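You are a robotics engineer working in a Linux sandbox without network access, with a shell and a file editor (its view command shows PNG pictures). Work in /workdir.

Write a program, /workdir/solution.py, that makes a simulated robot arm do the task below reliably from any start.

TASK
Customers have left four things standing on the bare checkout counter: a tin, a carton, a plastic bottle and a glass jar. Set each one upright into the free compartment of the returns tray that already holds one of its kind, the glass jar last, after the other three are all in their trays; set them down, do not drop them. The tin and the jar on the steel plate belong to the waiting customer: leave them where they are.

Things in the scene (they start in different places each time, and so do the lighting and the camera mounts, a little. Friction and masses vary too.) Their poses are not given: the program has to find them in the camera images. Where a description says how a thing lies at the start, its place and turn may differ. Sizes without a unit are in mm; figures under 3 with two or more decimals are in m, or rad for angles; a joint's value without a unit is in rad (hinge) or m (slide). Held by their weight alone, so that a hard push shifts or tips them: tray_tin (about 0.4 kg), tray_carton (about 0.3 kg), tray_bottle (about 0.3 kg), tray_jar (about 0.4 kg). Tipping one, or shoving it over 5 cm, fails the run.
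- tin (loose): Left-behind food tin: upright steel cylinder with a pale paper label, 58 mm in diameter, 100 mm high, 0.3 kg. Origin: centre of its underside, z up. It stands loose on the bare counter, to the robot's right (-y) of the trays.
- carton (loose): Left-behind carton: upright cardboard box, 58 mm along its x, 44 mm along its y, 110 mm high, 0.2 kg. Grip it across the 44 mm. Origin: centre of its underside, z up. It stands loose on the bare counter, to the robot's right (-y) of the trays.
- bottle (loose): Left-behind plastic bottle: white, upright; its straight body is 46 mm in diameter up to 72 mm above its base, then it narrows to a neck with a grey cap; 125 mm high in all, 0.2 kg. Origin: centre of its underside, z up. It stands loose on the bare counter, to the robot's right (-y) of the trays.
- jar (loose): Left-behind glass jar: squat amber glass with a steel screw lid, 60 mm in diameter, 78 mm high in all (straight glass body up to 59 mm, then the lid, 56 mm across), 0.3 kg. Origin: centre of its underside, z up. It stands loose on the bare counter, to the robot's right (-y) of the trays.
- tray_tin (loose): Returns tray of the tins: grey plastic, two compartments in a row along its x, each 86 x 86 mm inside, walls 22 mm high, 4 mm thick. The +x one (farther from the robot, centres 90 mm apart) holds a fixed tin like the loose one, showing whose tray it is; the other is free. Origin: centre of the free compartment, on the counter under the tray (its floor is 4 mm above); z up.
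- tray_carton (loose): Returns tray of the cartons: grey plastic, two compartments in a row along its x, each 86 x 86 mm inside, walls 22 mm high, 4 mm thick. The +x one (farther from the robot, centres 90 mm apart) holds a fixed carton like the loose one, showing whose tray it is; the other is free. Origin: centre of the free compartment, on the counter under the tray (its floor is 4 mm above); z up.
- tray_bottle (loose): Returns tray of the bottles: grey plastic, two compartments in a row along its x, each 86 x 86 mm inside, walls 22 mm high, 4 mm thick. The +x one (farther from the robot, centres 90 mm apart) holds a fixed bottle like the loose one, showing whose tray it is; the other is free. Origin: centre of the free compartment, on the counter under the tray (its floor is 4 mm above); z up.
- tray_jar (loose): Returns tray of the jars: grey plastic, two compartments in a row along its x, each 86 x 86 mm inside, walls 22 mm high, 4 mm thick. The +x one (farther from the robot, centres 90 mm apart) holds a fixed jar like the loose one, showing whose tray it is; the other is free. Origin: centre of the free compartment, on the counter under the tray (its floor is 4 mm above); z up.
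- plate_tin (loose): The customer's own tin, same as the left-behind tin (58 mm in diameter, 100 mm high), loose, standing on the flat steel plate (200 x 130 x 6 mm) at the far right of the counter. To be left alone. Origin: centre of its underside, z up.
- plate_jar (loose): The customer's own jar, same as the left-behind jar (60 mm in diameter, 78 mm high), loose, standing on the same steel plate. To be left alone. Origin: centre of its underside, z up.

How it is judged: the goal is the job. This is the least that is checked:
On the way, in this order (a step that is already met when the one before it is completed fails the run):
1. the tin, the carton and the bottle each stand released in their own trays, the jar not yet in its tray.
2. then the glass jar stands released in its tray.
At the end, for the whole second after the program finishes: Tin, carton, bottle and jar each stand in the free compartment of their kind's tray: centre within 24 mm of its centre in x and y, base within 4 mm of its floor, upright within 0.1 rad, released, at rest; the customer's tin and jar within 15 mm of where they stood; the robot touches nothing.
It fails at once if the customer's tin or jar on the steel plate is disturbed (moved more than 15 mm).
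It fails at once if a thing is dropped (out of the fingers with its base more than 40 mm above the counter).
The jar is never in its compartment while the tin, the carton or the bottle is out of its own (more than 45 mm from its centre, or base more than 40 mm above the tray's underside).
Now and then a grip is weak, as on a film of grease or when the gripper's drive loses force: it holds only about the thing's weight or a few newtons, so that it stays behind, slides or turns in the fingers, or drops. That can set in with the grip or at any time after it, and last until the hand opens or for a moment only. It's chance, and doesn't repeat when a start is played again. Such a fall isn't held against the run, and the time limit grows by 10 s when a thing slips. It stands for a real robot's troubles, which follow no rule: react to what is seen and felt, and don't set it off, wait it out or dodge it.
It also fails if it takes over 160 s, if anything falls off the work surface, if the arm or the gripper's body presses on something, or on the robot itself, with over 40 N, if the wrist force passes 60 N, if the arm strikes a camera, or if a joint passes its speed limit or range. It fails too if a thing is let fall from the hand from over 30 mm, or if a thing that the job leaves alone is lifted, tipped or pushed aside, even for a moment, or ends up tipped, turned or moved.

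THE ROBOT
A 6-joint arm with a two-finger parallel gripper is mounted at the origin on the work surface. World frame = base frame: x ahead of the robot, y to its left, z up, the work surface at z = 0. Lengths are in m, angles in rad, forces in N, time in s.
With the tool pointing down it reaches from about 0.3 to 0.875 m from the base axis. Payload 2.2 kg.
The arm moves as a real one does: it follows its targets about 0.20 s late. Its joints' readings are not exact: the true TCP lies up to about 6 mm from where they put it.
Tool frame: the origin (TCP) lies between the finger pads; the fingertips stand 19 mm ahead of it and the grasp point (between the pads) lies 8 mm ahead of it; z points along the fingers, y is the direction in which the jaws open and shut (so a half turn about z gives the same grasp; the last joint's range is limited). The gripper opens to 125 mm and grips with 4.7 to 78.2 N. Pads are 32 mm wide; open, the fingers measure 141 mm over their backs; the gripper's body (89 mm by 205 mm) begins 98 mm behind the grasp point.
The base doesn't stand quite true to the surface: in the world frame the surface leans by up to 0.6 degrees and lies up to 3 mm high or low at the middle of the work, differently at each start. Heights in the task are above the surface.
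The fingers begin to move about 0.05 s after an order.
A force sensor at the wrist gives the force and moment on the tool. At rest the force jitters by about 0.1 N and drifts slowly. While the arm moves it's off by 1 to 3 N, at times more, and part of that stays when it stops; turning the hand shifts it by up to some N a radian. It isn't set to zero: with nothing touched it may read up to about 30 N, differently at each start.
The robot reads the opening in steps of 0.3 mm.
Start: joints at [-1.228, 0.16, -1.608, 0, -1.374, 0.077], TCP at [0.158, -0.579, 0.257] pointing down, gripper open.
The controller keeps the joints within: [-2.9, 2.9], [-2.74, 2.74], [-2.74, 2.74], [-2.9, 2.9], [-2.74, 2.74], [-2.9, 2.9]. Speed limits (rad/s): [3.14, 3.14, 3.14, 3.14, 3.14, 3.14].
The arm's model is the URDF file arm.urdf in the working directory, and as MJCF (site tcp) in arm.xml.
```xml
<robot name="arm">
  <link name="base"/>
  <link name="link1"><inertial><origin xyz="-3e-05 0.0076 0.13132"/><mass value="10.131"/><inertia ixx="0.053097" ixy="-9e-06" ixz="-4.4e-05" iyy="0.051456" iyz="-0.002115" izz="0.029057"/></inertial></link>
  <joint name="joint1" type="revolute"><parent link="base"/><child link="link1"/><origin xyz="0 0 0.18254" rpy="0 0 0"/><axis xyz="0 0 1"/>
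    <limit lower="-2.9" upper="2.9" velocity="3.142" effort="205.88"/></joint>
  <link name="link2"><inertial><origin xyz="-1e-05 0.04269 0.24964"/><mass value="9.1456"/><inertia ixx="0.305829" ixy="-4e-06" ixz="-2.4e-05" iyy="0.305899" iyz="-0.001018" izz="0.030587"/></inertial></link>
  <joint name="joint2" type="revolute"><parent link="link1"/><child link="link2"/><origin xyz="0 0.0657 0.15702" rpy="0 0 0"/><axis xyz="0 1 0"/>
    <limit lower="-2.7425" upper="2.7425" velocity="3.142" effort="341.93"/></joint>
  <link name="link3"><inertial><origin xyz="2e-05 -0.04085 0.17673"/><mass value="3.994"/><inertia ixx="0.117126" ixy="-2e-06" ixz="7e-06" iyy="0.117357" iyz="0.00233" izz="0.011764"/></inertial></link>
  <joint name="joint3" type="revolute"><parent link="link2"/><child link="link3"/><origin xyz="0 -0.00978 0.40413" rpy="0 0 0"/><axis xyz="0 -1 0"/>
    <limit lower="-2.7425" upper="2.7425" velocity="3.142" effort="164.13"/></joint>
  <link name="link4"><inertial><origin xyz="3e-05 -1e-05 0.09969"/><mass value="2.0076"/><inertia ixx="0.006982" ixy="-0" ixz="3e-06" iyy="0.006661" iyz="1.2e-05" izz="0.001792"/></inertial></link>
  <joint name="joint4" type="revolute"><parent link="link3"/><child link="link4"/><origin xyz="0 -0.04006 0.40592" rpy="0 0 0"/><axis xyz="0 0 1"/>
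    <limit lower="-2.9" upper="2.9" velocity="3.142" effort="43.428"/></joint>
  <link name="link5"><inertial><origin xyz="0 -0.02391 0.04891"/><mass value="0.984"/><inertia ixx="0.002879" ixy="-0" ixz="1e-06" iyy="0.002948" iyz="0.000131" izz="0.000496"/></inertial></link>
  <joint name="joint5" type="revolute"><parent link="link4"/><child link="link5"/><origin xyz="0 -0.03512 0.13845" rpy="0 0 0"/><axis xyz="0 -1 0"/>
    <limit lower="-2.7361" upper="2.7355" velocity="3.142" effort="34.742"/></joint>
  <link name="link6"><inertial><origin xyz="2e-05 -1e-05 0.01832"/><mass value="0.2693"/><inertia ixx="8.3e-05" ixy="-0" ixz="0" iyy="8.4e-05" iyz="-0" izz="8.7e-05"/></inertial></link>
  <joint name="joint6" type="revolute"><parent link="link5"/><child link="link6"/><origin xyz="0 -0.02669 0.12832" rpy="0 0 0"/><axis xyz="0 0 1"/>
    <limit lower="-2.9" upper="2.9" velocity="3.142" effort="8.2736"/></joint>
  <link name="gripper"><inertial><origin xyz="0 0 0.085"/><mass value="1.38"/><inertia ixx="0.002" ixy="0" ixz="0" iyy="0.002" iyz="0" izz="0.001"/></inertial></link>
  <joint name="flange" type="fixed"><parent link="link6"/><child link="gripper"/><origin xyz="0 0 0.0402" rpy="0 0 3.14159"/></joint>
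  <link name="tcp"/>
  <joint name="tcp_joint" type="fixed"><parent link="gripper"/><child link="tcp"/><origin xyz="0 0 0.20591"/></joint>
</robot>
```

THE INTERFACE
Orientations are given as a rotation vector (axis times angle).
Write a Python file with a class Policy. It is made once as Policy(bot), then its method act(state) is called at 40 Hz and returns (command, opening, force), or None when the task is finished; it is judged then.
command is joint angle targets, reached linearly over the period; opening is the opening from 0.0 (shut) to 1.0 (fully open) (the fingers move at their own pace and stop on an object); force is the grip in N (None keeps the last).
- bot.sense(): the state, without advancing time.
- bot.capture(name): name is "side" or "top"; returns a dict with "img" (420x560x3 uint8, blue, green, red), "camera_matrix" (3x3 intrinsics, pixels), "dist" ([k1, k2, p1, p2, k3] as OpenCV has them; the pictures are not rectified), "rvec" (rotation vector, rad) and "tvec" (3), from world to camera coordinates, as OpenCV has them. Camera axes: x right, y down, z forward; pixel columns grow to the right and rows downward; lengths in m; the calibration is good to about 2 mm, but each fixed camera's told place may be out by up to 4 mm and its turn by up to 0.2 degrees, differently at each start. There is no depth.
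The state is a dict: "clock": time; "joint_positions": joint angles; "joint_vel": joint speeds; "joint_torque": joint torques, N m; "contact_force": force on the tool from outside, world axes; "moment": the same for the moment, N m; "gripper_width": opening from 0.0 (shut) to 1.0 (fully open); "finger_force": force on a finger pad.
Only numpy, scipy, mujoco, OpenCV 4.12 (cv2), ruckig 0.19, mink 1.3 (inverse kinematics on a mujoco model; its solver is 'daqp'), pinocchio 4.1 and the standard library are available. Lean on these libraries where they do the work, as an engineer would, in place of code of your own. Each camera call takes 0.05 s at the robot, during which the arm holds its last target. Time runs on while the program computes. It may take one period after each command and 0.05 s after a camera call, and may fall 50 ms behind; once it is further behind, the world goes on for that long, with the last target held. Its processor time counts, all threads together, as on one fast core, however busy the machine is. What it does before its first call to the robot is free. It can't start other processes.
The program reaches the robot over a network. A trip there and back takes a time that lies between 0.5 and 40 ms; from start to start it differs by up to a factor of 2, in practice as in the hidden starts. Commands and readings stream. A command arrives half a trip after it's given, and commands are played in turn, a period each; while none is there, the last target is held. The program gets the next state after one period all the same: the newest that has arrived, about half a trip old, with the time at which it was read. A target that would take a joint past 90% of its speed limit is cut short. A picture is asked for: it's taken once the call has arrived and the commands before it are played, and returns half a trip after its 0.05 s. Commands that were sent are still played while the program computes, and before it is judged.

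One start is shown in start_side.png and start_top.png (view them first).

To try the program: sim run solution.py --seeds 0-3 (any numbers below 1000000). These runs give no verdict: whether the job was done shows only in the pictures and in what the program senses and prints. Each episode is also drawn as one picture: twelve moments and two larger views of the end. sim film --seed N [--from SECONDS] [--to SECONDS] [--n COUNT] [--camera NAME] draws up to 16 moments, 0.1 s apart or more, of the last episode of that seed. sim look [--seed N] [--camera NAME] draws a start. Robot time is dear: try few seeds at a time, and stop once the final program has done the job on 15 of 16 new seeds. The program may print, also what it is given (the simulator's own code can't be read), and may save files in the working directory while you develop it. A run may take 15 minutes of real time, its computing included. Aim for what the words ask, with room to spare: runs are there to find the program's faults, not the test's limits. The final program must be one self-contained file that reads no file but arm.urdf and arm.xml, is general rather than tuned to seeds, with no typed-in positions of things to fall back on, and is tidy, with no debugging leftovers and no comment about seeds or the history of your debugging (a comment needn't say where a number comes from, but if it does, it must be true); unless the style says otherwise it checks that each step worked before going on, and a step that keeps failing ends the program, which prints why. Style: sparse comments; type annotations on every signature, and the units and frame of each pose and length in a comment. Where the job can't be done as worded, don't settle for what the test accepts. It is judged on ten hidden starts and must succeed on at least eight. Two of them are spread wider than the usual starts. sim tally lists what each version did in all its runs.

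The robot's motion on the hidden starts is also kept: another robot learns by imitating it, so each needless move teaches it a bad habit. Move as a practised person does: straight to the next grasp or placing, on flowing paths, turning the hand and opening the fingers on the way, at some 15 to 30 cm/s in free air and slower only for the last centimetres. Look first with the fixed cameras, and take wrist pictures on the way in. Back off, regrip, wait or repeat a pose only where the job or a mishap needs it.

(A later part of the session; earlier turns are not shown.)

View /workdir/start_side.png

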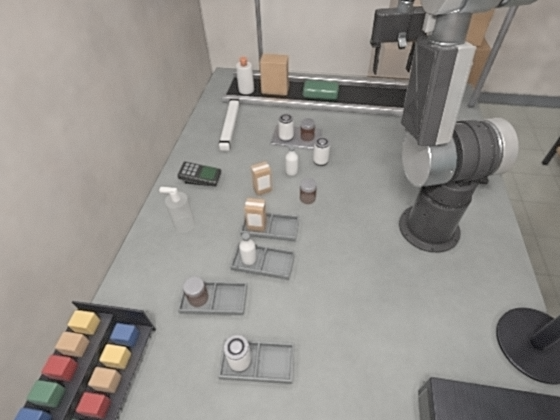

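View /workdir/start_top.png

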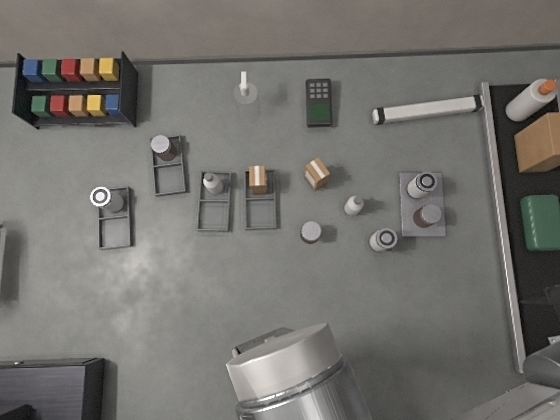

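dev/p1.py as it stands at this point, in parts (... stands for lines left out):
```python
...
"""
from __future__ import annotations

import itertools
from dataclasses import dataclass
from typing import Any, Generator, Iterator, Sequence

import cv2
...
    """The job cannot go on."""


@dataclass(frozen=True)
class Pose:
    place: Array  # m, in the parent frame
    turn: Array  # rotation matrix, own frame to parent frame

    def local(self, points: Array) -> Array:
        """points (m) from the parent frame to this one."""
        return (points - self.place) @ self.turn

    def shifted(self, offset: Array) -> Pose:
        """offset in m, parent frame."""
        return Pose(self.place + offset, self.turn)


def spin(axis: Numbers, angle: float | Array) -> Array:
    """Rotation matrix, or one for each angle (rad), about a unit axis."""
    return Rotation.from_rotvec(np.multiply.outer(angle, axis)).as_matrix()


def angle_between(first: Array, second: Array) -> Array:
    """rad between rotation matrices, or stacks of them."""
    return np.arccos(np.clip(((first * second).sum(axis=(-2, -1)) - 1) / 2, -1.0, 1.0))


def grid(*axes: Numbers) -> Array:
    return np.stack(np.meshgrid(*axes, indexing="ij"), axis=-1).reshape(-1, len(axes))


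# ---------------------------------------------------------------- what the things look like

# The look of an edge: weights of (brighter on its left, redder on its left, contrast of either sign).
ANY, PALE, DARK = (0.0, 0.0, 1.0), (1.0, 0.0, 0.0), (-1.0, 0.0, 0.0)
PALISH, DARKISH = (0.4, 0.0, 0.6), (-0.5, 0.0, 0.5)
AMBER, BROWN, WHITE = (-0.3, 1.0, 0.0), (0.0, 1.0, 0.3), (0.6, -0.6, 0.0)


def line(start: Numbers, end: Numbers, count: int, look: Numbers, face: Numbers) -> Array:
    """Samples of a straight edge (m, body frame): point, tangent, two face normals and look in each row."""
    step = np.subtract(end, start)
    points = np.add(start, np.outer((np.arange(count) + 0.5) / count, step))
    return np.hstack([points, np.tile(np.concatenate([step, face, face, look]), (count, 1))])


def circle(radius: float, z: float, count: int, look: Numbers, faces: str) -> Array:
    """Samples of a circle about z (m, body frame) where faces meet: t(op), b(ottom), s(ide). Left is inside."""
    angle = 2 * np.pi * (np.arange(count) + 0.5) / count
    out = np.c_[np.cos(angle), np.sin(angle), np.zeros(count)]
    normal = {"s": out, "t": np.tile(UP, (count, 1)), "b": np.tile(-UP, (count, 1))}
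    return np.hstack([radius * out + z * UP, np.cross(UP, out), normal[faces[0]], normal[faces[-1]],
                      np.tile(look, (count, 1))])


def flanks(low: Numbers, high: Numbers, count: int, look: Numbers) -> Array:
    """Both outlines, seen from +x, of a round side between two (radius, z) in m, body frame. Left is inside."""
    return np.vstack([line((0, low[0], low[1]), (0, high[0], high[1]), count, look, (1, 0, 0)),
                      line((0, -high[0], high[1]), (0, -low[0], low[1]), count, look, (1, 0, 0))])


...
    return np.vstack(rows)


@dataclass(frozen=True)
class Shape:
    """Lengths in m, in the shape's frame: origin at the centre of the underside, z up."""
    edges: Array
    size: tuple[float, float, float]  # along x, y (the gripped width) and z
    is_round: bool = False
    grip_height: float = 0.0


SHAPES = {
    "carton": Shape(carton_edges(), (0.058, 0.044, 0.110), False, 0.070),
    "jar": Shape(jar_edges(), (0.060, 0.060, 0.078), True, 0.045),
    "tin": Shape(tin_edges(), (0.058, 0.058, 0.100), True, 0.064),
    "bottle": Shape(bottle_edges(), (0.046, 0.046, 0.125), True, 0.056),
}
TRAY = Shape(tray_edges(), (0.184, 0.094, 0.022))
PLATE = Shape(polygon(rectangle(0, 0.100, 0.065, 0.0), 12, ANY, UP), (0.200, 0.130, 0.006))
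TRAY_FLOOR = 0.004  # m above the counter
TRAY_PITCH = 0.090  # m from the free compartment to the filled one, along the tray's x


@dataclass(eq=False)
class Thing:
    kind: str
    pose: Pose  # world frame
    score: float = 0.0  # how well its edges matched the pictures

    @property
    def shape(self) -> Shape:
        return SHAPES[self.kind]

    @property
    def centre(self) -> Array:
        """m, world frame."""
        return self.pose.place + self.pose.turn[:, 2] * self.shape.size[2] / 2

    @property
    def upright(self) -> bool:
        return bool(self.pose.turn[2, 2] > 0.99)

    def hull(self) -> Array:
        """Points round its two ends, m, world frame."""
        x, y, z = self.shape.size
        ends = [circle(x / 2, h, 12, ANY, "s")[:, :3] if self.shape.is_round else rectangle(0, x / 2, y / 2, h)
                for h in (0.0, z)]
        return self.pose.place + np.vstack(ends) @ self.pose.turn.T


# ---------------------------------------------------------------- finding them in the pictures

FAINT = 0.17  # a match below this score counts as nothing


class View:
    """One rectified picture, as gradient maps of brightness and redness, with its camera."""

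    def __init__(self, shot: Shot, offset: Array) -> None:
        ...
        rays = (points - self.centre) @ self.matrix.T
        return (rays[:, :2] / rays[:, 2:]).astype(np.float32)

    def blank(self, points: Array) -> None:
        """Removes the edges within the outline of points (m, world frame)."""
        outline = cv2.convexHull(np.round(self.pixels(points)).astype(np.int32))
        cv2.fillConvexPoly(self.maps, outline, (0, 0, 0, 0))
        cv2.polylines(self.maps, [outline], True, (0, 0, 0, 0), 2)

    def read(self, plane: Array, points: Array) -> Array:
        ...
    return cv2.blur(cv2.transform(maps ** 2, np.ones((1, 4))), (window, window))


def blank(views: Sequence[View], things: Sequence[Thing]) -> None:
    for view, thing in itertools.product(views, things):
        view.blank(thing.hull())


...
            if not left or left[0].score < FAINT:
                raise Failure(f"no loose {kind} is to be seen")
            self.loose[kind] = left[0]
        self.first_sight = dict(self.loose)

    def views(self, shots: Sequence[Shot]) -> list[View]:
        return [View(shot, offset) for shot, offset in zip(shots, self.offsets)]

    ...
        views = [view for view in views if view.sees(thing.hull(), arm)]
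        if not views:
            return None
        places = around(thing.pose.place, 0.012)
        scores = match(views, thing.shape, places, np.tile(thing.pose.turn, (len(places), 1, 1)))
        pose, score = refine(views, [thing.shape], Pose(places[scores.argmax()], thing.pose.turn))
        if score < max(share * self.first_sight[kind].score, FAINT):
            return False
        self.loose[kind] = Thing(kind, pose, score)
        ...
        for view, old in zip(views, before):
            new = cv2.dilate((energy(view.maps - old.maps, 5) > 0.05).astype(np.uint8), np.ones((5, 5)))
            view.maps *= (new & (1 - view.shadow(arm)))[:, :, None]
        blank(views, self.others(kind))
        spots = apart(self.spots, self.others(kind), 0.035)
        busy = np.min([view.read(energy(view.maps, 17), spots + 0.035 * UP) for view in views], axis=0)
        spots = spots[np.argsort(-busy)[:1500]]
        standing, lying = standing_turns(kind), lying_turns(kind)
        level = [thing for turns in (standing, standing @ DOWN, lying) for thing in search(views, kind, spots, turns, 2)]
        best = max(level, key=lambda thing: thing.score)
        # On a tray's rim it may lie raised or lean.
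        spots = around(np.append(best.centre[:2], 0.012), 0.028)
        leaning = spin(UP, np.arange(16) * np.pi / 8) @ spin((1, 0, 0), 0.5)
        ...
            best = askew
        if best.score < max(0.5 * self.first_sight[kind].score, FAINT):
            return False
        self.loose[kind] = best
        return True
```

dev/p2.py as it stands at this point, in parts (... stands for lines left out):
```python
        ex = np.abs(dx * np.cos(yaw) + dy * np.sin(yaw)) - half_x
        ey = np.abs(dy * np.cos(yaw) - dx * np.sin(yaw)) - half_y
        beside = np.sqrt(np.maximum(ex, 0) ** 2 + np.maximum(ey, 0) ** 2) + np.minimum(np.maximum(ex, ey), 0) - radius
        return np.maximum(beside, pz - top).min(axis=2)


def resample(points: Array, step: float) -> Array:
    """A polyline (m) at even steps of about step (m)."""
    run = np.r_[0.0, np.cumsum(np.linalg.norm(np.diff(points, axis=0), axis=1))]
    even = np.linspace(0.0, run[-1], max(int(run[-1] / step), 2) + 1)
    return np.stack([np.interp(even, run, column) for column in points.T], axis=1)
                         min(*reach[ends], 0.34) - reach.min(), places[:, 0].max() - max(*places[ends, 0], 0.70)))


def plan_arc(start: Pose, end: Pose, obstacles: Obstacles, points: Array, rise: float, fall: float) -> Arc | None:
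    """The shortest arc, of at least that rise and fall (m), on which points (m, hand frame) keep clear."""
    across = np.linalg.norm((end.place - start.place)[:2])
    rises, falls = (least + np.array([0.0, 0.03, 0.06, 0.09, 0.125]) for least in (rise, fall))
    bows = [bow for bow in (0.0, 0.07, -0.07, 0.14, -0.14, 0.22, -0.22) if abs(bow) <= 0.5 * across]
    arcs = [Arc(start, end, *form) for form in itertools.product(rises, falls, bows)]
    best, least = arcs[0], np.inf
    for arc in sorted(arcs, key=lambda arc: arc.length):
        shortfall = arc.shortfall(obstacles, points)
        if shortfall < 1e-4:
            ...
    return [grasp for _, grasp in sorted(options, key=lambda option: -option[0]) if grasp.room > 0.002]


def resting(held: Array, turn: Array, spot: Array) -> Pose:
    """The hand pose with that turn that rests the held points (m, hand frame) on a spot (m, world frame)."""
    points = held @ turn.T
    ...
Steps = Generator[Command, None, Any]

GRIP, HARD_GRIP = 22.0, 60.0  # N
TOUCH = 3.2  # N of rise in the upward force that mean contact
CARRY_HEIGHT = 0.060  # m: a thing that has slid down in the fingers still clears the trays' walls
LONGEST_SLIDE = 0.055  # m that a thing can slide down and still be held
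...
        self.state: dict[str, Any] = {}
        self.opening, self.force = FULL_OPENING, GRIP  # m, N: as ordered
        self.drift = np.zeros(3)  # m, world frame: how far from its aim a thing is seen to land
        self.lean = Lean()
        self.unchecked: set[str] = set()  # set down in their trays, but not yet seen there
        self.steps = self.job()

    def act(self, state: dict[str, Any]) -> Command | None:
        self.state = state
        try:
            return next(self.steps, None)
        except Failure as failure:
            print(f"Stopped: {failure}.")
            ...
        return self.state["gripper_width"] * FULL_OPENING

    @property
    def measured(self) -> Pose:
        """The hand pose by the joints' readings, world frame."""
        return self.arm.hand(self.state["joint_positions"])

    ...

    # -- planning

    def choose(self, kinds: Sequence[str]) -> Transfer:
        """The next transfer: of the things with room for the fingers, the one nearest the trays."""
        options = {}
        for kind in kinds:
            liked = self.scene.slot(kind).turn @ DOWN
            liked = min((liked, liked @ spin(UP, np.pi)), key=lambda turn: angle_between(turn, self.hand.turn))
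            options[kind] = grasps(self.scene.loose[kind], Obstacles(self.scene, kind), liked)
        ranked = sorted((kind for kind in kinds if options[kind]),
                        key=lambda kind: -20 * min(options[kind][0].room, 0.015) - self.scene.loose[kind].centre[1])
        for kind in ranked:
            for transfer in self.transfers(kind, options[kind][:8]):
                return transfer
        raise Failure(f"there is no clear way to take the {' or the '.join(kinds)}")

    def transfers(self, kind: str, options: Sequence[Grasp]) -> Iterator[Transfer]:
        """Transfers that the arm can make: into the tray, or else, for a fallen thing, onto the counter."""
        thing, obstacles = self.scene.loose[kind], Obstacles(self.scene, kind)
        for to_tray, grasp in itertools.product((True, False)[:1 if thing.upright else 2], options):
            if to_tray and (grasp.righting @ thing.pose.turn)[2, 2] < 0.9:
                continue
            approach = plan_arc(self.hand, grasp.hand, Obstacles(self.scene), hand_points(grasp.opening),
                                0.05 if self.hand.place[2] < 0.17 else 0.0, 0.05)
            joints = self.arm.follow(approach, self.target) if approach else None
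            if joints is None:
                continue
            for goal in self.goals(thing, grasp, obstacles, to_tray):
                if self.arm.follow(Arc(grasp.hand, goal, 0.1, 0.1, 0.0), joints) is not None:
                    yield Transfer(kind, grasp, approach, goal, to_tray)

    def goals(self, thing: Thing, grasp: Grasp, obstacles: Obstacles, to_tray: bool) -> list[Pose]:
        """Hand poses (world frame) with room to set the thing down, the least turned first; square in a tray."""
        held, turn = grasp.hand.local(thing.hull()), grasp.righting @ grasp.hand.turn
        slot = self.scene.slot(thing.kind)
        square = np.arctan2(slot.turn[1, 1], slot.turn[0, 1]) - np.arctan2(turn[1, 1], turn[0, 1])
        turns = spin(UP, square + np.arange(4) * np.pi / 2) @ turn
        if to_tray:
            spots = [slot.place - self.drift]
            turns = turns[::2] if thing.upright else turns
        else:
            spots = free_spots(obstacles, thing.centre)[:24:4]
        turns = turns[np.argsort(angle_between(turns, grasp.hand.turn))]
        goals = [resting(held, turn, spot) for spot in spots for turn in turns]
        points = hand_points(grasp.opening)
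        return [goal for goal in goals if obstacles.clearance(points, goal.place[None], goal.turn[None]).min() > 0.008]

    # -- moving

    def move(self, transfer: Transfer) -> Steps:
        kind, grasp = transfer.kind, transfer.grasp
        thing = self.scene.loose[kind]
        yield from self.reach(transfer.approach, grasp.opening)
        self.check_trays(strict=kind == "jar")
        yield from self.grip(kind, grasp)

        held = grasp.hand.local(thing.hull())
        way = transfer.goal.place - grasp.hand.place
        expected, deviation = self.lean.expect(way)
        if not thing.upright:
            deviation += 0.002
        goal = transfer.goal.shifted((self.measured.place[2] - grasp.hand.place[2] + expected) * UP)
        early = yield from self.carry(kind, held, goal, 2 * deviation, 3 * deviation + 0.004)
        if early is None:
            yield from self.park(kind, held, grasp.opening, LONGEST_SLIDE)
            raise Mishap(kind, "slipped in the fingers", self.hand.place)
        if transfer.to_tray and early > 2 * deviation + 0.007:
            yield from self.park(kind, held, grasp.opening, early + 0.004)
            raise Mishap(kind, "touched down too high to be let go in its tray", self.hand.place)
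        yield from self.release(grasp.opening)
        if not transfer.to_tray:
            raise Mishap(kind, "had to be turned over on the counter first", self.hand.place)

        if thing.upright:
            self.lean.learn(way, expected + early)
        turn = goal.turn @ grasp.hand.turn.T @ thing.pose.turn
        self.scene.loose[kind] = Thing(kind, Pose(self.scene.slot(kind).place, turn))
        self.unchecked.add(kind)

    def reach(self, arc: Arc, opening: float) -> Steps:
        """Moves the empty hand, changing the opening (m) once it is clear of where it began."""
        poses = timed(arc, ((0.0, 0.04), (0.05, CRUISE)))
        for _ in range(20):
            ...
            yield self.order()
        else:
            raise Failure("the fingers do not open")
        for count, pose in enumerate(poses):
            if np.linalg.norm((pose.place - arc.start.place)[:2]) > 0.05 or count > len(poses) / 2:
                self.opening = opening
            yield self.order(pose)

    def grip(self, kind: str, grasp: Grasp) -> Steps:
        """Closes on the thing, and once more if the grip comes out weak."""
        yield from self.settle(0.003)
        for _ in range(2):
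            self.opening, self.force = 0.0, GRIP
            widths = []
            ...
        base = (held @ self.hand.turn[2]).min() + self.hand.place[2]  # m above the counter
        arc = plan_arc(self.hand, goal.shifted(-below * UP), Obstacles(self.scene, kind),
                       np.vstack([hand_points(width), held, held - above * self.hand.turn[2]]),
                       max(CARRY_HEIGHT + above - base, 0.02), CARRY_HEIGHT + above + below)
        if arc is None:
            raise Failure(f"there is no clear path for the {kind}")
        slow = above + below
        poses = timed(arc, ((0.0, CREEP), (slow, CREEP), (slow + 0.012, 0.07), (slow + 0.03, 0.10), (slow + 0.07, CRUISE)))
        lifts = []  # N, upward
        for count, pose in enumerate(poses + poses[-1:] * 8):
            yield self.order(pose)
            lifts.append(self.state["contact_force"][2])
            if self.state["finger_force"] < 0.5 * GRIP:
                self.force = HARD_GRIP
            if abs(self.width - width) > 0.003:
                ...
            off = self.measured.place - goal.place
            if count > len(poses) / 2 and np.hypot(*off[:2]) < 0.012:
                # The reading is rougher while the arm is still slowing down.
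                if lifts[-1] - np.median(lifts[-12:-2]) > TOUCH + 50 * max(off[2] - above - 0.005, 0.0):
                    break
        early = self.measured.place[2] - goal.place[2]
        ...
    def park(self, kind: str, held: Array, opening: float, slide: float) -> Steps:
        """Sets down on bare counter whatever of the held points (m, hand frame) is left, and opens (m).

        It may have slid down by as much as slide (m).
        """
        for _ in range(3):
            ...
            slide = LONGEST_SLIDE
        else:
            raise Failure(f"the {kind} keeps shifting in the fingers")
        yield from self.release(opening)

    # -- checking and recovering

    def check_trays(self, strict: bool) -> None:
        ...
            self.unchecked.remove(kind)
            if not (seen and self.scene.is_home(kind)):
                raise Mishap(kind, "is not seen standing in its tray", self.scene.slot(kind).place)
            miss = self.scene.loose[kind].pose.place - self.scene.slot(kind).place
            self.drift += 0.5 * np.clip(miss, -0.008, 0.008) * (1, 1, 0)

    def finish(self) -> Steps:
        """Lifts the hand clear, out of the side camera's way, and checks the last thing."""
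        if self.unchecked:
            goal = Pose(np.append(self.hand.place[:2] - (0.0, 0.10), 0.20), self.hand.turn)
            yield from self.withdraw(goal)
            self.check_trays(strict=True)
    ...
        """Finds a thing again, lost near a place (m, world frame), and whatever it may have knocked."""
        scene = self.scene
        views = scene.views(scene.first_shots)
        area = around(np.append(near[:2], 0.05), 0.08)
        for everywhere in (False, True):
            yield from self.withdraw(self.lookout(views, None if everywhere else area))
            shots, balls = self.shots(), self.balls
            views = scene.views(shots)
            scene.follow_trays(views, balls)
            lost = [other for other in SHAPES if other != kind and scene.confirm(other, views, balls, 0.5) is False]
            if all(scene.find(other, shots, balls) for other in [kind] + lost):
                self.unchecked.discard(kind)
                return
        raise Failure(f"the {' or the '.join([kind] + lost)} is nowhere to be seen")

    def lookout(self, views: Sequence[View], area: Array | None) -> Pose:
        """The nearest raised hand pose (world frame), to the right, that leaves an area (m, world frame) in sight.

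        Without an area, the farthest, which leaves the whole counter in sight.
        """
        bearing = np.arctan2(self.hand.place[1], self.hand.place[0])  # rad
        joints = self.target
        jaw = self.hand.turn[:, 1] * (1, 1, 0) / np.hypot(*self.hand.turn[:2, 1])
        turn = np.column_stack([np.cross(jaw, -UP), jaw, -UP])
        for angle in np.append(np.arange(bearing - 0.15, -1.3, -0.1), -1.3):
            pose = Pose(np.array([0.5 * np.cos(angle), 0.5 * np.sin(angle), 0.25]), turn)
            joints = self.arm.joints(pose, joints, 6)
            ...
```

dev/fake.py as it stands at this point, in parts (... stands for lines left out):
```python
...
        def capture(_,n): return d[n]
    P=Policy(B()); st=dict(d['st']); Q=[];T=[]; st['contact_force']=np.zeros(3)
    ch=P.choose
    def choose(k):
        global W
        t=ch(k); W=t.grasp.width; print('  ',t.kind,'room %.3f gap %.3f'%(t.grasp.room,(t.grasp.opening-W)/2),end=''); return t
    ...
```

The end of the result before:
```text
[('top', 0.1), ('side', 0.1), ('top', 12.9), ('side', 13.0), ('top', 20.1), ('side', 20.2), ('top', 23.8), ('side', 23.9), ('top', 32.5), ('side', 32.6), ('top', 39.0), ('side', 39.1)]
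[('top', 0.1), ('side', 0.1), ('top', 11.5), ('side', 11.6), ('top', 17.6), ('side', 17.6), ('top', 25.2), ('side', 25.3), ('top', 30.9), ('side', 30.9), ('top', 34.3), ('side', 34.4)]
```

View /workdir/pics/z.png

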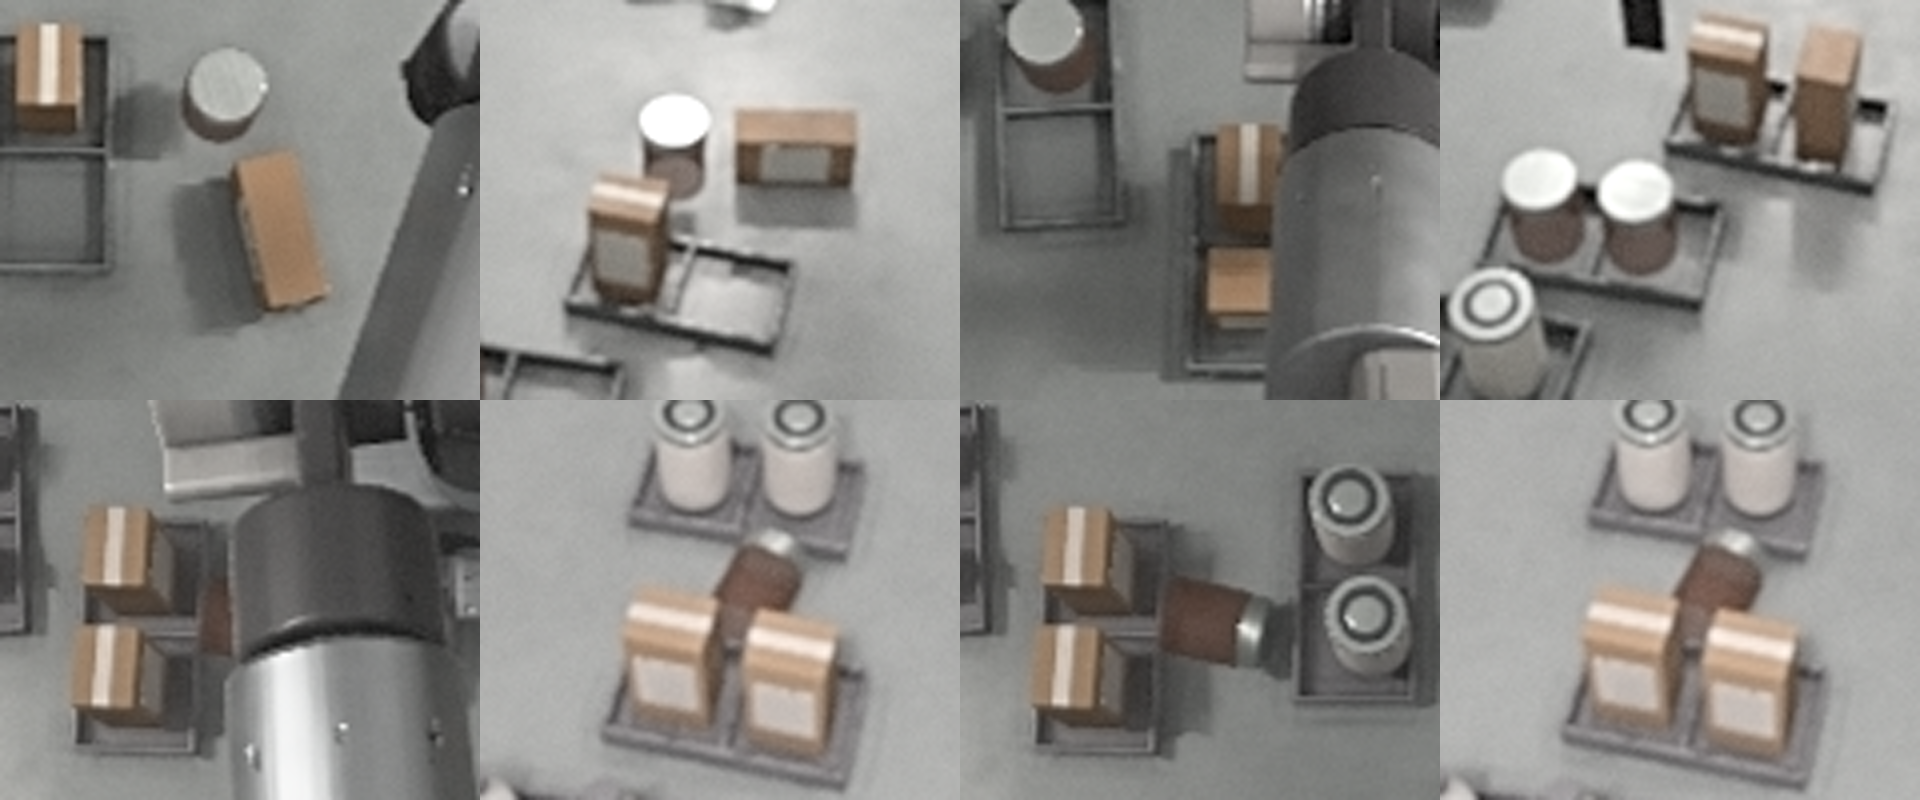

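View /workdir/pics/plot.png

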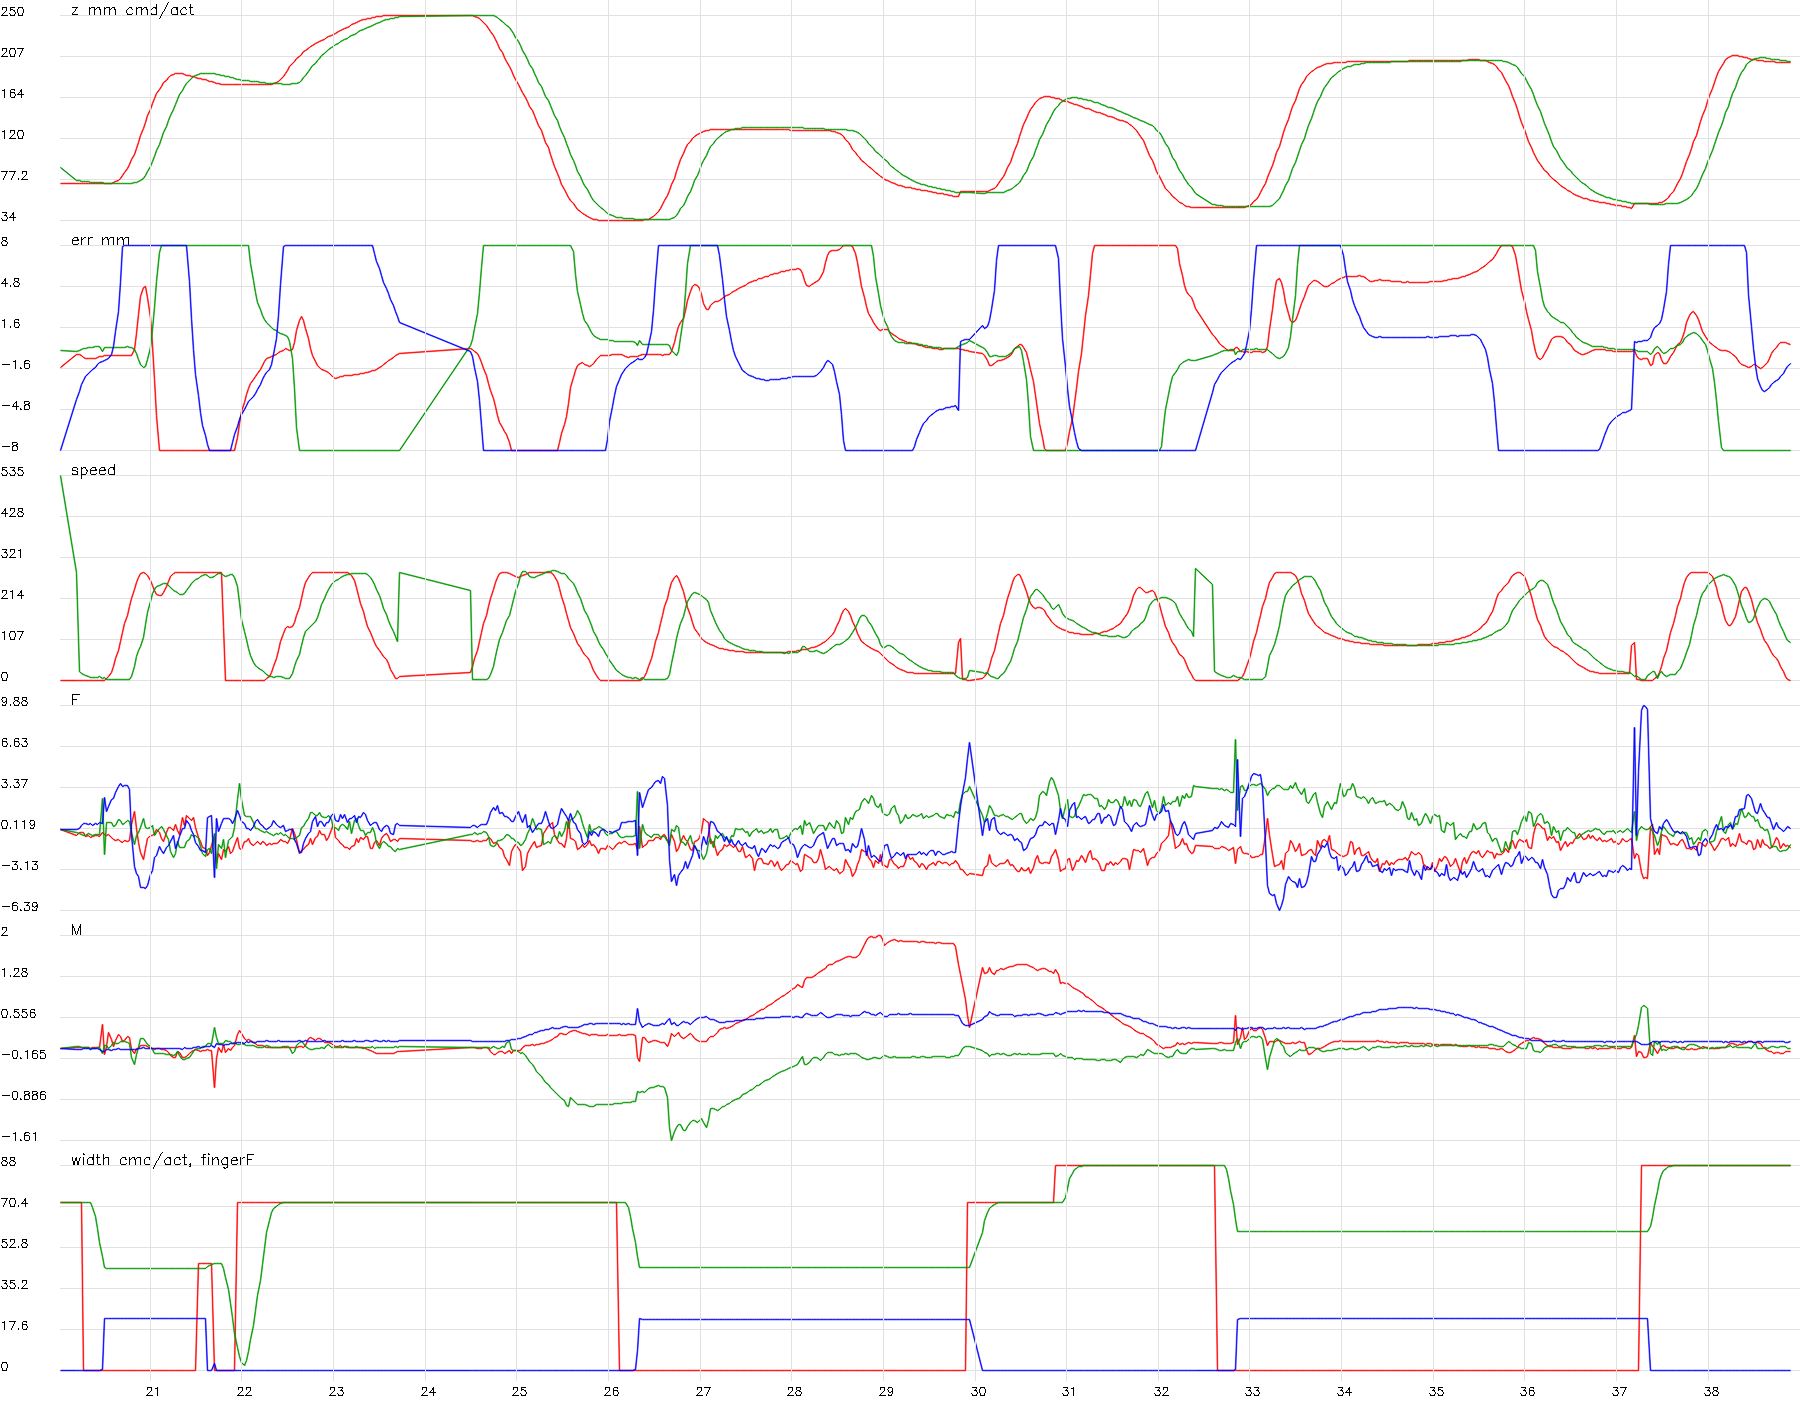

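```bash
cd /workdir; python - <<'E'
s=open('dev/p1.py').read()
def rep(a,b):
    global s
    assert a in s,a
    s=s.replace(a,b)
rep('''    def hull(self)''','''    def flipped(self) -> Thing:
        """The same, end for end."""
        return Thing(self.kind, Pose(2 * self.centre - self.pose.place, self.pose.turn @ DOWN))

    def hull(self)''')
rep("cv2.polylines(self.maps, [outline], True, (0, 0, 0, 0), 2)","cv2.polylines(self.maps, [outline], True, (0, 0, 0, 0), border)")
rep('''    def blank(self, points: Array) -> None:
        """Removes the edges within the outline of points (m, world frame)."""''','''    def blank(self, points: Array, border: int) -> None:
        """Removes the edges within the outline of points (m, world frame), drawn border pixels thick."""''')
rep("def blank(views: Sequence[View], things: Sequence[Thing]) -> None:","def blank(views: Sequence[View], things: Sequence[Thing], border: int = 2) -> None:")
rep("view.blank(thing.hull())","view.blank(thing.hull(), border)")
rep("blank(views, self.others(kind))","blank(views, self.others(kind), 4)")
rep("        self.first_sight = dict(self.loose)\n","        self.first_sight = dict(self.loose)\n        self.fallen: set[str] = set()  # kinds that may since have been stood on their heads\n")
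rep('''        places = around(thing.pose.place, 0.012)
        scores = match(views, thing.shape, places, np.tile(thing.pose.turn, (len(places), 1, 1)))
        pose, score = refine(views, [thing.shape], Pose(places[scores.argmax()], thing.pose.turn))
''','''        fits = []
        doubtful = kind in self.fallen and abs(thing.pose.turn[2, 2]) > 0.9
        for guess in [thing, thing.flipped()] if doubtful else [thing]:
            places = around(guess.pose.place, 0.012)
            scores = match(views, thing.shape, places, np.tile(guess.pose.turn, (len(places), 1, 1)))
            fits.append(refine(views, [thing.shape], Pose(places[scores.argmax()], guess.pose.turn)))
        pose, score = max(fits, key=lambda fit: fit[1])
''')
rep('''        level = [thing for turns in (standing, standing @ DOWN, lying) for thing in search(views, kind, spots, turns, 2)]
        best = max(level, key=lambda thing: thing.score)
''','''        level = [search(views, kind, spots, turns, 2)[0] for turns in (standing, standing @ DOWN, lying)]
        level[1].score *= 0.9  # it seldom lands on its head
        best = max(level, key=lambda thing: thing.score)
''')
rep('''        self.loose[kind] = best
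''','''        self.loose[kind] = best
        if not best.upright:
            self.fallen.add(kind)
''')
open('dev/p1.py','w').write(s)

s=open('dev/p2.py').read()
rep('''def plan_arc(start: Pose, end: Pose, obstacles: Obstacles, points: Array, rise: float, fall: float) -> Arc | None:
    """The shortest arc, of at least that rise and fall (m), on which points (m, hand frame) keep clear."""''','''def plan_arc(start: Pose, end: Pose, obstacles: Obstacles, points: Array, rise: float, fall: float,
             climb_cost: float = 0.0) -> Arc | None:
    """The shortest arc, of at least that rise and fall (m), on which points (m, hand frame) keep clear.

    Its greatest height counts climb_cost times as extra length.
    """''')
rep("sorted(arcs, key=lambda arc: arc.length)","sorted(arcs, key=lambda arc: arc.length + climb_cost * arc.points[:, 2].max())")
rep("CARRY_HEIGHT + above + below)","CARRY_HEIGHT + above + below, climb_cost=1.5)")
x=s.index("@dataclass(frozen=True)\nclass Grasp"); y=s.index("def resting")
s=s[:x]+'''@dataclass(frozen=True)
class Grasp:
    hand: Pose  # world frame
    width: float  # m of thing between the pads
    opening: float  # m, on the way in and out
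    righting: Array  # rotation, world frame, that the thing is to be given
    room: float  # m between the open hand and whatever is nearest


def pointing_down(jaw: Array) -> Array:
    """The turn of an upright hand whose jaws open along the level part of a direction (world frame)."""
    jaw = jaw * (1, 1, 0) / np.hypot(*jaw[:2])
    return np.column_stack([np.cross(jaw, -UP), jaw, -UP])


def grasps(thing: Thing, obstacles: Obstacles, liked: Array, right_it: bool = True) -> list[Grasp]:
    """Ways to take a thing, best first: with room for the fingers, then near the liked turn of the hand.

    To right a fallen thing the hand comes in aslant; one on its head is first laid on its side.
    """
    shape, turn = thing.shape, thing.pose.turn
    axis = turn[:, 2]
    fallen, on_its_head = axis[2] < 0.75, axis[2] < -0.75
    if not shape.is_round:
        sides = [1] if thing.upright else [side for side in (0, 1) if abs(turn[2, side]) < 0.5]
        jaws = [(turn[:, side], shape.size[side]) for side in sides]
    elif abs(axis[2]) > 0.99:
        jaws = [(spin(UP, yaw) @ liked[:, 1], shape.size[1]) for yaw in np.arange(-12, 12) * np.pi / 24]
    else:
        jaws = [(np.cross(axis, UP), shape.size[1])]
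    if fallen:
        place = thing.pose.place + axis * min(shape.size[2] / 2, shape.grip_height - 0.008)
        place[2] = max(place[2] + 0.003, 0.030)
    else:
        place = thing.pose.place + axis * shape.grip_height
    options = []
    for (jaw, width), flip in itertools.product(jaws, (1, -1)):
        upright = pointing_down(flip * jaw)
        swing = np.zeros(3)
        if right_it:
            swing = upright[:, 1] * np.pi / 2 if on_its_head else Rotation.align_vectors([UP], [axis])[0].as_rotvec()
        for share, gap in itertools.product((0.5, 0.4, 0.6) if fallen and right_it else (1.0,), (0.014, 0.009)):
            hand = Pose(place, Rotation.from_rotvec(-share * swing).as_matrix() @ upright)
            room = obstacles.room(hand_points(width + 2 * gap), hand)
            merit = min(room, 0.022) + min(room, gap) - 0.004 * angle_between(hand.turn, liked)
            options.append((merit, Grasp(hand, width, width + 2 * gap, Rotation.from_rotvec(swing).as_matrix(), room)))
    return [grasp for _, grasp in sorted(options, key=lambda option: -option[0]) if grasp.room > 0.002]


def carried(thing: Thing, taken: Pose, hand: Pose) -> Thing:
    """The thing, taken with one hand pose, when the hand has another (world frame)."""
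    return Thing(thing.kind, Pose(hand.place + hand.turn @ taken.local(thing.pose.place),
                                  hand.turn @ taken.turn.T @ thing.pose.turn))


'''+s[y:]
rep('''        return np.maximum(beside, pz - top).min(axis=2)
''','''        return np.maximum(beside, pz - top).min(axis=2)

    def room(self, points: Array, hand: Pose) -> float:
        """Least gap (m) from points (m, hand frame) to any obstacle, at a hand pose (world frame)."""
        return float(self.clearance(points, hand.place[None], hand.turn[None]).min())
''')
x=s.index("    def choose("); y=s.index("    # -- moving")
s=s[:x]+'''    def choose(self, kinds: Sequence[str]) -> Transfer:
        """The next transfer: of the things with room for the fingers, the one nearest the trays."""
        options = {kind: self.grasps(kind) for kind in kinds}
        ranked = sorted((kind for kind in kinds if options[kind]),
                        key=lambda kind: -20 * min(options[kind][0].room, 0.015) - self.scene.loose[kind].centre[1])
        plans = [(kind, options[kind], True) for kind in ranked]
        for kind in kinds:
            if not self.scene.loose[kind].upright:
                plans += [(kind, options[kind], False), (kind, self.grasps(kind, right_it=False), False)]
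        for plan in plans:
            for transfer in self.transfers(*plan):
                return transfer
        raise Failure(f"there is no clear way to take the {' or the '.join(kinds)}")

    def grasps(self, kind: str, right_it: bool = True) -> list[Grasp]:
        square = self.scene.slot(kind).turn @ DOWN
        liked = min((square, square @ spin(UP, np.pi)), key=lambda turn: angle_between(turn, self.hand.turn))
        return grasps(self.scene.loose[kind], Obstacles(self.scene, kind), liked, right_it)[:16]

    def transfers(self, kind: str, options: Sequence[Grasp], to_tray: bool) -> Iterator[Transfer]:
        """Transfers with these grasps that the arm can make, into the thing's tray or onto the counter."""
        thing, obstacles = self.scene.loose[kind], Obstacles(self.scene, kind)
        rise = 0.05 if self.hand.place[2] < 0.17 else 0.0  # m
        for grasp in options:
            if to_tray and (grasp.righting @ thing.pose.turn)[2, 2] < 0.9:
                continue
            joints = self.arm.follow(Arc(self.hand, grasp.hand, rise, 0.1, 0.0), self.target)
            if joints is None:
                continue
            goals = self.tray_goals(thing, grasp, obstacles) if to_tray else self.counter_goals(thing, grasp, obstacles)
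            goal = next((goal for goal in goals
                         if self.arm.follow(Arc(grasp.hand, goal, 0.1, 0.1, 0.0), joints) is not None), None)
            if goal is not None:
                approach = plan_arc(self.hand, grasp.hand, Obstacles(self.scene), hand_points(grasp.opening), rise, 0.05)
                if approach is not None:
                    yield Transfer(kind, grasp, approach, goal, to_tray)

    def tray_goals(self, thing: Thing, grasp: Grasp, obstacles: Obstacles) -> list[Pose]:
        """Hand poses (world frame) that stand the thing in its tray, a carton square; the least turned first."""
        held, turn = grasp.hand.local(thing.hull()), grasp.righting @ grasp.hand.turn
        slot = self.scene.slot(thing.kind)
        square = np.arctan2(slot.turn[1, 1], slot.turn[0, 1]) - np.arctan2(turn[1, 1], turn[0, 1])
        count = 24 if thing.shape.is_round else 2 if thing.upright else 4
        turns = spin(UP, square + np.arange(count) * 2 * np.pi / count) @ turn
        goals = [resting(held, turn, slot.place - self.drift) for turn in turns]
        rooms = [obstacles.room(hand_points(grasp.opening), goal) for goal in goals]
        costs = [angle_between(goal.turn, grasp.hand.turn) - 150 * min(room, 0.02) for goal, room in zip(goals, rooms)]
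        return [goals[i] for i in np.argsort(costs) if rooms[i] > 0.008]

    def counter_goals(self, thing: Thing, grasp: Grasp, obstacles: Obstacles) -> Iterator[Pose]:
        """Hand poses (world frame) that set the thing on the counter where it can be taken again and righted."""
        held = grasp.hand.local(thing.hull())
        turns = spin(UP, np.array([0, 1, -1, 2, -2, 3, -3, 4]) * np.pi / 4) @ grasp.righting @ grasp.hand.turn
        for spot, turn in itertools.product(apart(free_spots(obstacles, thing.centre), [thing], 0.06)[:36:3], turns):
            goal = resting(held, turn, spot)
            rested = carried(thing, grasp.hand, goal)
            points_outward = rested.pose.turn[:2, 2] @ spot[:2] > -0.1
            if points_outward and obstacles.room(hand_points(grasp.opening), goal) > 0.015:
                if any(again.room > 0.02 for again in grasps(rested, obstacles, goal.turn)):
                    yield goal

'''+s[y:]
rep("yield from self.reach(transfer.approach, grasp.opening)\n","""if not (yield from self.reach(transfer.approach, grasp.opening)):
            raise Mishap(kind, "could not be reached: the hand met something", self.hand.place)
""")
x=s.index("        if early is None:"); y=s.index("    def reach(self")
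s=s[:x]+'''        if early is None:
            lost = self.measured.place
            parked = yield from self.park(kind, held, grasp.opening, LONGEST_SLIDE)
            raise Mishap(kind, "slipped in the fingers", self.hand.place if parked else lost)
        if transfer.to_tray and early > 2 * deviation + 0.007:
            yield from self.park(kind, held, grasp.opening, early + 0.004)
            raise Mishap(kind, "touched down too high to be let go in its tray", self.hand.place)
        yield from self.release(grasp.opening)
        self.scene.loose[kind] = carried(thing, grasp.hand, transfer.goal)
        if not transfer.to_tray:
            raise Mishap(kind, "had to be set down on the counter first", self.hand.place)
        if thing.upright:
            self.lean.learn(way, expected + early)
        self.unchecked.add(kind)

'''+s[y:]
rep('''        """Moves the empty hand, changing the opening (m) once it is clear of where it began."""''','''        """Moves the empty hand, changing the opening (m) once it is under way. Returns False if it met something."""''')
rep('''        for count, pose in enumerate(poses):
            if np.linalg.norm((pose.place - arc.start.place)[:2]) > 0.05 or count > len(poses) / 2:
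                self.opening = opening
            yield self.order(pose)
''','''        for count, pose in enumerate(poses):
            if np.linalg.norm((pose.place - arc.start.place)[:2]) > 0.05 or count > len(poses) / 2:
                self.opening = opening
            yield self.order(pose)
            if count > len(poses) / 2 and self.push > BUMP:
                yield self.order(self.measured.shifted(0.01 * UP))
                return False
        return True
''')
rep('''        self.state = state
        try:''','''        self.state = state
        self.lifts.append(state["contact_force"][2])
        try:''')
rep("        self.lean = Lean()\n","        self.lifts: deque[float] = deque(maxlen=12)  # N: the latest upward forces on the tool\n        self.lean = Lean()\n")
rep('''    @property
    def measured''','''    @property
    def push(self) -> float:
        """N by which the upward force on the tool has just risen."""
        return float(self.lifts[-1] - np.median(self.lifts))

    @property
    def measured''')
rep("        lifts = []  # N, upward\n","")
rep('''            lifts.append(self.state["contact_force"][2])
''',"")
rep("if lifts[-1] - np.median(lifts[-12:-2]) > TOUCH","if self.push > TOUCH")
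rep("TOUCH = 3.2  # N of rise in the upward force that mean contact","TOUCH, BUMP = 3.2, 9.0  # N of rise in the upward force: a thing touching down, the empty hand meeting something")
rep("TRIES = 5","TRIES = 7")
rep("It may have slid down by as much as slide (m).","It may have slid down by as much as slide (m). Returns whether there was anything.")
rep('''        yield from self.release(opening)

''','''        parked = self.width > EMPTY
        yield from self.release(opening)
        return parked

''')
rep('''            miss = self.scene.loose[kind].pose.place - self.scene.slot(kind).place
            self.drift +=''','''            if kind not in self.scene.fallen:
                miss = self.scene.loose[kind].pose.place - self.scene.slot(kind).place
                self.drift +=''')
rep("around(np.append(near[:2], 0.05), 0.08)","around(np.append(near[:2], 0.05), 0.09)")
rep('''            lost = [other for other in SHAPES if other != kind and scene.confirm(other, views, balls, 0.5) is False]
            if all(scene.find(other, shots, balls) for other in [kind] + lost):
                self.unchecked.discard(kind)
                return
        raise Failure(f"the {' or the '.join([kind] + lost)} is nowhere to be seen")''','''            lost = [other for other in SHAPES if other != kind and scene.confirm(other, views, balls, 0.5) is False]
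            if not scene.confirm(kind, views, balls, 0.65):
                lost.insert(0, kind)
            lost = [other for other in lost if not scene.find(other, shots, balls)]
            if not lost:
                self.unchecked = {other for other in self.unchecked if other != kind and scene.is_home(other)}
                return
        raise Failure(f"the {lost[0]} is nowhere to be seen")''')
rep('''        jaw = self.hand.turn[:, 1] * (1, 1, 0) / np.hypot(*self.hand.turn[:2, 1])
        turn = np.column_stack([np.cross(jaw, -UP), jaw, -UP])
''','''        turn = pointing_down(self.hand.turn[:, 1])
''')
rep("goal = Pose(np.append(self.hand.place[:2] - (0.0, 0.10), 0.20), self.hand.turn)","goal = Pose(np.append(self.hand.place[:2] - (0.0, 0.10), 0.21), self.hand.turn)")
open('dev/p2.py','w').write(s)
s=open('dev/p1.py').read()
rep("import itertools\n","import itertools\nfrom collections import deque\n")
open('dev/p1.py','w').write(s)
E
sed -i 's/^Scene.confirm=.*/Scene.confirm=lambda *a:True\n_pa=plan_arc\ndef plan_arc(*a,**k):\n    r=_pa(*a,**k)\n    if k: print(" h%.0f L%.2f"%((r.points[:,2].max()-r.start.place[2])*1e3,r.length\/(np.linalg.norm(r.end.place-r.start.place)+.12)),end="")\n    return r/; s/,.room %.3f gap.*W)\/2),end/,end/' dev/fake.py
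OMP_NUM_THREADS=1 python dev/fake.py $(seq 0 15) | sed 's/Done.*//'
cat > dev/t9.py <<'E'
import pickle,sys,time
exec(open('/workdir/dev/p1.py').read()+open('/workdir/dev/p2.py').read())
A=Arm()
L,sh=pickle.load(open('/workdir/data/L12.pkl','rb')); T=np.array([l[0]['clock'] for l in L]); S=Scene([x[2] for x in sh[:2]])
S.fallen={'carton','tin','bottle','jar'}
for i in (8,10):
  for k in ('carton','tin','bottle'):
   for f in (0,1):
    S.loose[k]=Thing(k,Pose(S.slot(k).place,S.slot(k).turn@spin(UP,np.pi/2))); t=S.loose[k]
    if f: t=t.flipped()
    b=A.balls(L[abs(T-sh[i][1]).argmin()][0]['joint_positions']); V=[v for v in S.views([x[2] for x in sh[i:i+2]]) if v.sees(t.hull(),b)]
    print(i,k,f,len(V),search(V,k,around(S.slot(k).place,.012),t.pose.turn[None])[0].score)
E
python dev/t9.py
```

```text
   carton h117 L1.17   tin h64 L1.03   bottle h120 L1.12   jar h85 L1.03
0 31.7 [0.74 0.65 0.7  0.   0.57 0.75] -0.3999030504082324 1.072052235896652 [2.45 0.36 0.35 0.31 0.21 0.07 0.06 0.05]
   carton h66 L1.00   tin h63 L0.96   bottle h62 L0.97   jar h151 L1.25
1 29.55 [0.64 0.5  0.44 0.   0.56 0.99] -0.562442661730577 0.6967703480859795 [1.67 0.34 0.3  0.23 0.2  0.05 0.04 0.04]
   bottle h68 L0.99   tin h115 L1.13   carton h136 L1.13   jar h63 L0.96
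2 30.175 [0.56 0.51 0.57 0.   0.55 1.32] -0.8597983218195835 0.9856457351729556 [1.81 0.36 0.2  0.17 0.15 0.07 0.05 0.02]
   carton h116 L1.12   tin h64 L0.96   bottle h164 L1.12   jar h61 L0.95
3 32.275 [0.75 0.66 0.74 0.   0.58 0.93] -0.5660033170003055 0.8851444241687638 [1.71 0.34 0.33 0.27 0.22 0.1  0.04 0.03]
   tin h117 L1.30   carton h65 L1.07   bottle h120 L1.11   jar h144 L1.22
4 33.35 [0.82 0.66 0.76 0.   0.58 0.75] -0.4901181839305228 0.939517690686246 [1.89 0.35 0.35 0.21 0.16 0.13 0.05 0.05]
   bottle h66 L0.96   carton h64 L1.11   tin h76 L1.03   jar h159 L1.23
5 32.425 [0.71 0.68 0.8  0.   0.56 1.23] -1.143244431326853 0.8621475331504642 [1.61 0.28 0.26 0.25 0.24 0.07 0.06 0.02]
   tin h68 L1.04   carton h118 L1.11   bottle h74 L1.03   jar h61 L0.95
6 32.475 [0.76 0.64 0.67 0.   0.59 0.76] -0.6660751856431578 0.8835038388469229 [1.59 0.29 0.29 0.21 0.1  0.07 0.05 0.02]
   bottle h65 L0.97   tin h65 L0.97   carton h82 L1.03   jar h135 L1.22
7 29.9 [0.81 0.69 0.72 0.   0.62 0.58] -0.3609908897622662 0.7383691932632958 [1.57 0.28 0.21 0.18 0.16 0.05 0.04 0.02]
   carton h66 L1.01   tin h63 L0.99   bottle h138 L1.14   jar h61 L0.95
8 30.625 [0.73 0.58 0.6  0.   0.6  0.73] -0.5583481151355797 0.9458455741791331 [1.67 0.37 0.29 0.27 0.24 0.05 0.04 0.04]
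   carton h147 L1.29   bottle h118 L1.05   tin h61 L0.99   jar h146 L1.18
9 30.975 [0.68 0.6  0.66 0.   0.63 0.92] -0.5946764771013214 1.5151588179433744 [2.57 0.52 0.44 0.29 0.19 0.19 0.18 0.05]
   bottle h65 L0.96   tin h64 L0.97   carton h171 L1.26   jar h157 L1.13
10 32.95 [0.74 0.52 0.56 0.   0.6  0.74] -0.7388376253494989 0.8519304051337742 [2.31 0.44 0.35 0.32 0.31 0.16 0.05 0.03]
   carton h65 L0.96   tin h64 L0.99   bottle h62 L0.96   jar h74 L1.02
11 29.925 [0.66 0.62 0.71 0.01 0.6  0.66] -0.47468868081753823 0.8689603886135769 [1.86 0.29 0.27 0.25 0.07 0.05 0.04 0.02]
   bottle h69 L0.99   tin h115 L1.10   carton h115 L1.21   jar h121 L1.39
12 30.775 [0.66 0.67 0.66 0.   0.62 1.  ] -0.49442849364719715 0.8993270479269367 [1.72 0.38 0.17 0.15 0.13 0.1  0.05 0.05]
   bottle h68 L1.03   tin h62 L0.96   carton h80 L1.02   jar h162 L1.15
13 33.55 [0.72 0.65 0.75 0.   0.6  0.85] -0.6225913901523358 0.9472421606102915 [1.71 0.41 0.37 0.28 0.13 0.06 0.05 0.04]
   bottle h147 L1.40   carton h154 L1.23   tin h62 L1.06   jar h152 L1.20
14 31.45 [0.81 0.68 0.76 0.   0.63 0.81] -0.5998457732181869 0.6655691204406584 [1.88 0.33 0.28 0.22 0.2  0.18 0.09 0.04]
   tin h147 L1.35   carton h64 L0.96   bottle h63 L1.02   jar h164 L1.17
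15 30.3 [0.73 0.61 0.61 0.   0.59 0.88] -0.5508631050711574 0.740224652967129 [1.69 0.35 0.24 0.23 0.17 0.09 0.05 0.02]
8 carton 0 1 0.35365840792655945
8 carton 1 1 0.3682521879673004
8 tin 0 2 0.6677072405815125
8 tin 1 2 0.5624068260192872
8 bottle 0 2 0.39021605253219604
8 bottle 1 2 0.204159939289093
10 carton 0 1 0.2875518202781677
10 carton 1 1 0.3802141845226288
10 tin 0 1 0.680040717124939
10 tin 1 1 0.47930940985679626
10 bottle 0 2 0.3879433095455169
10 bottle 1 2 0.20407825708389282
```

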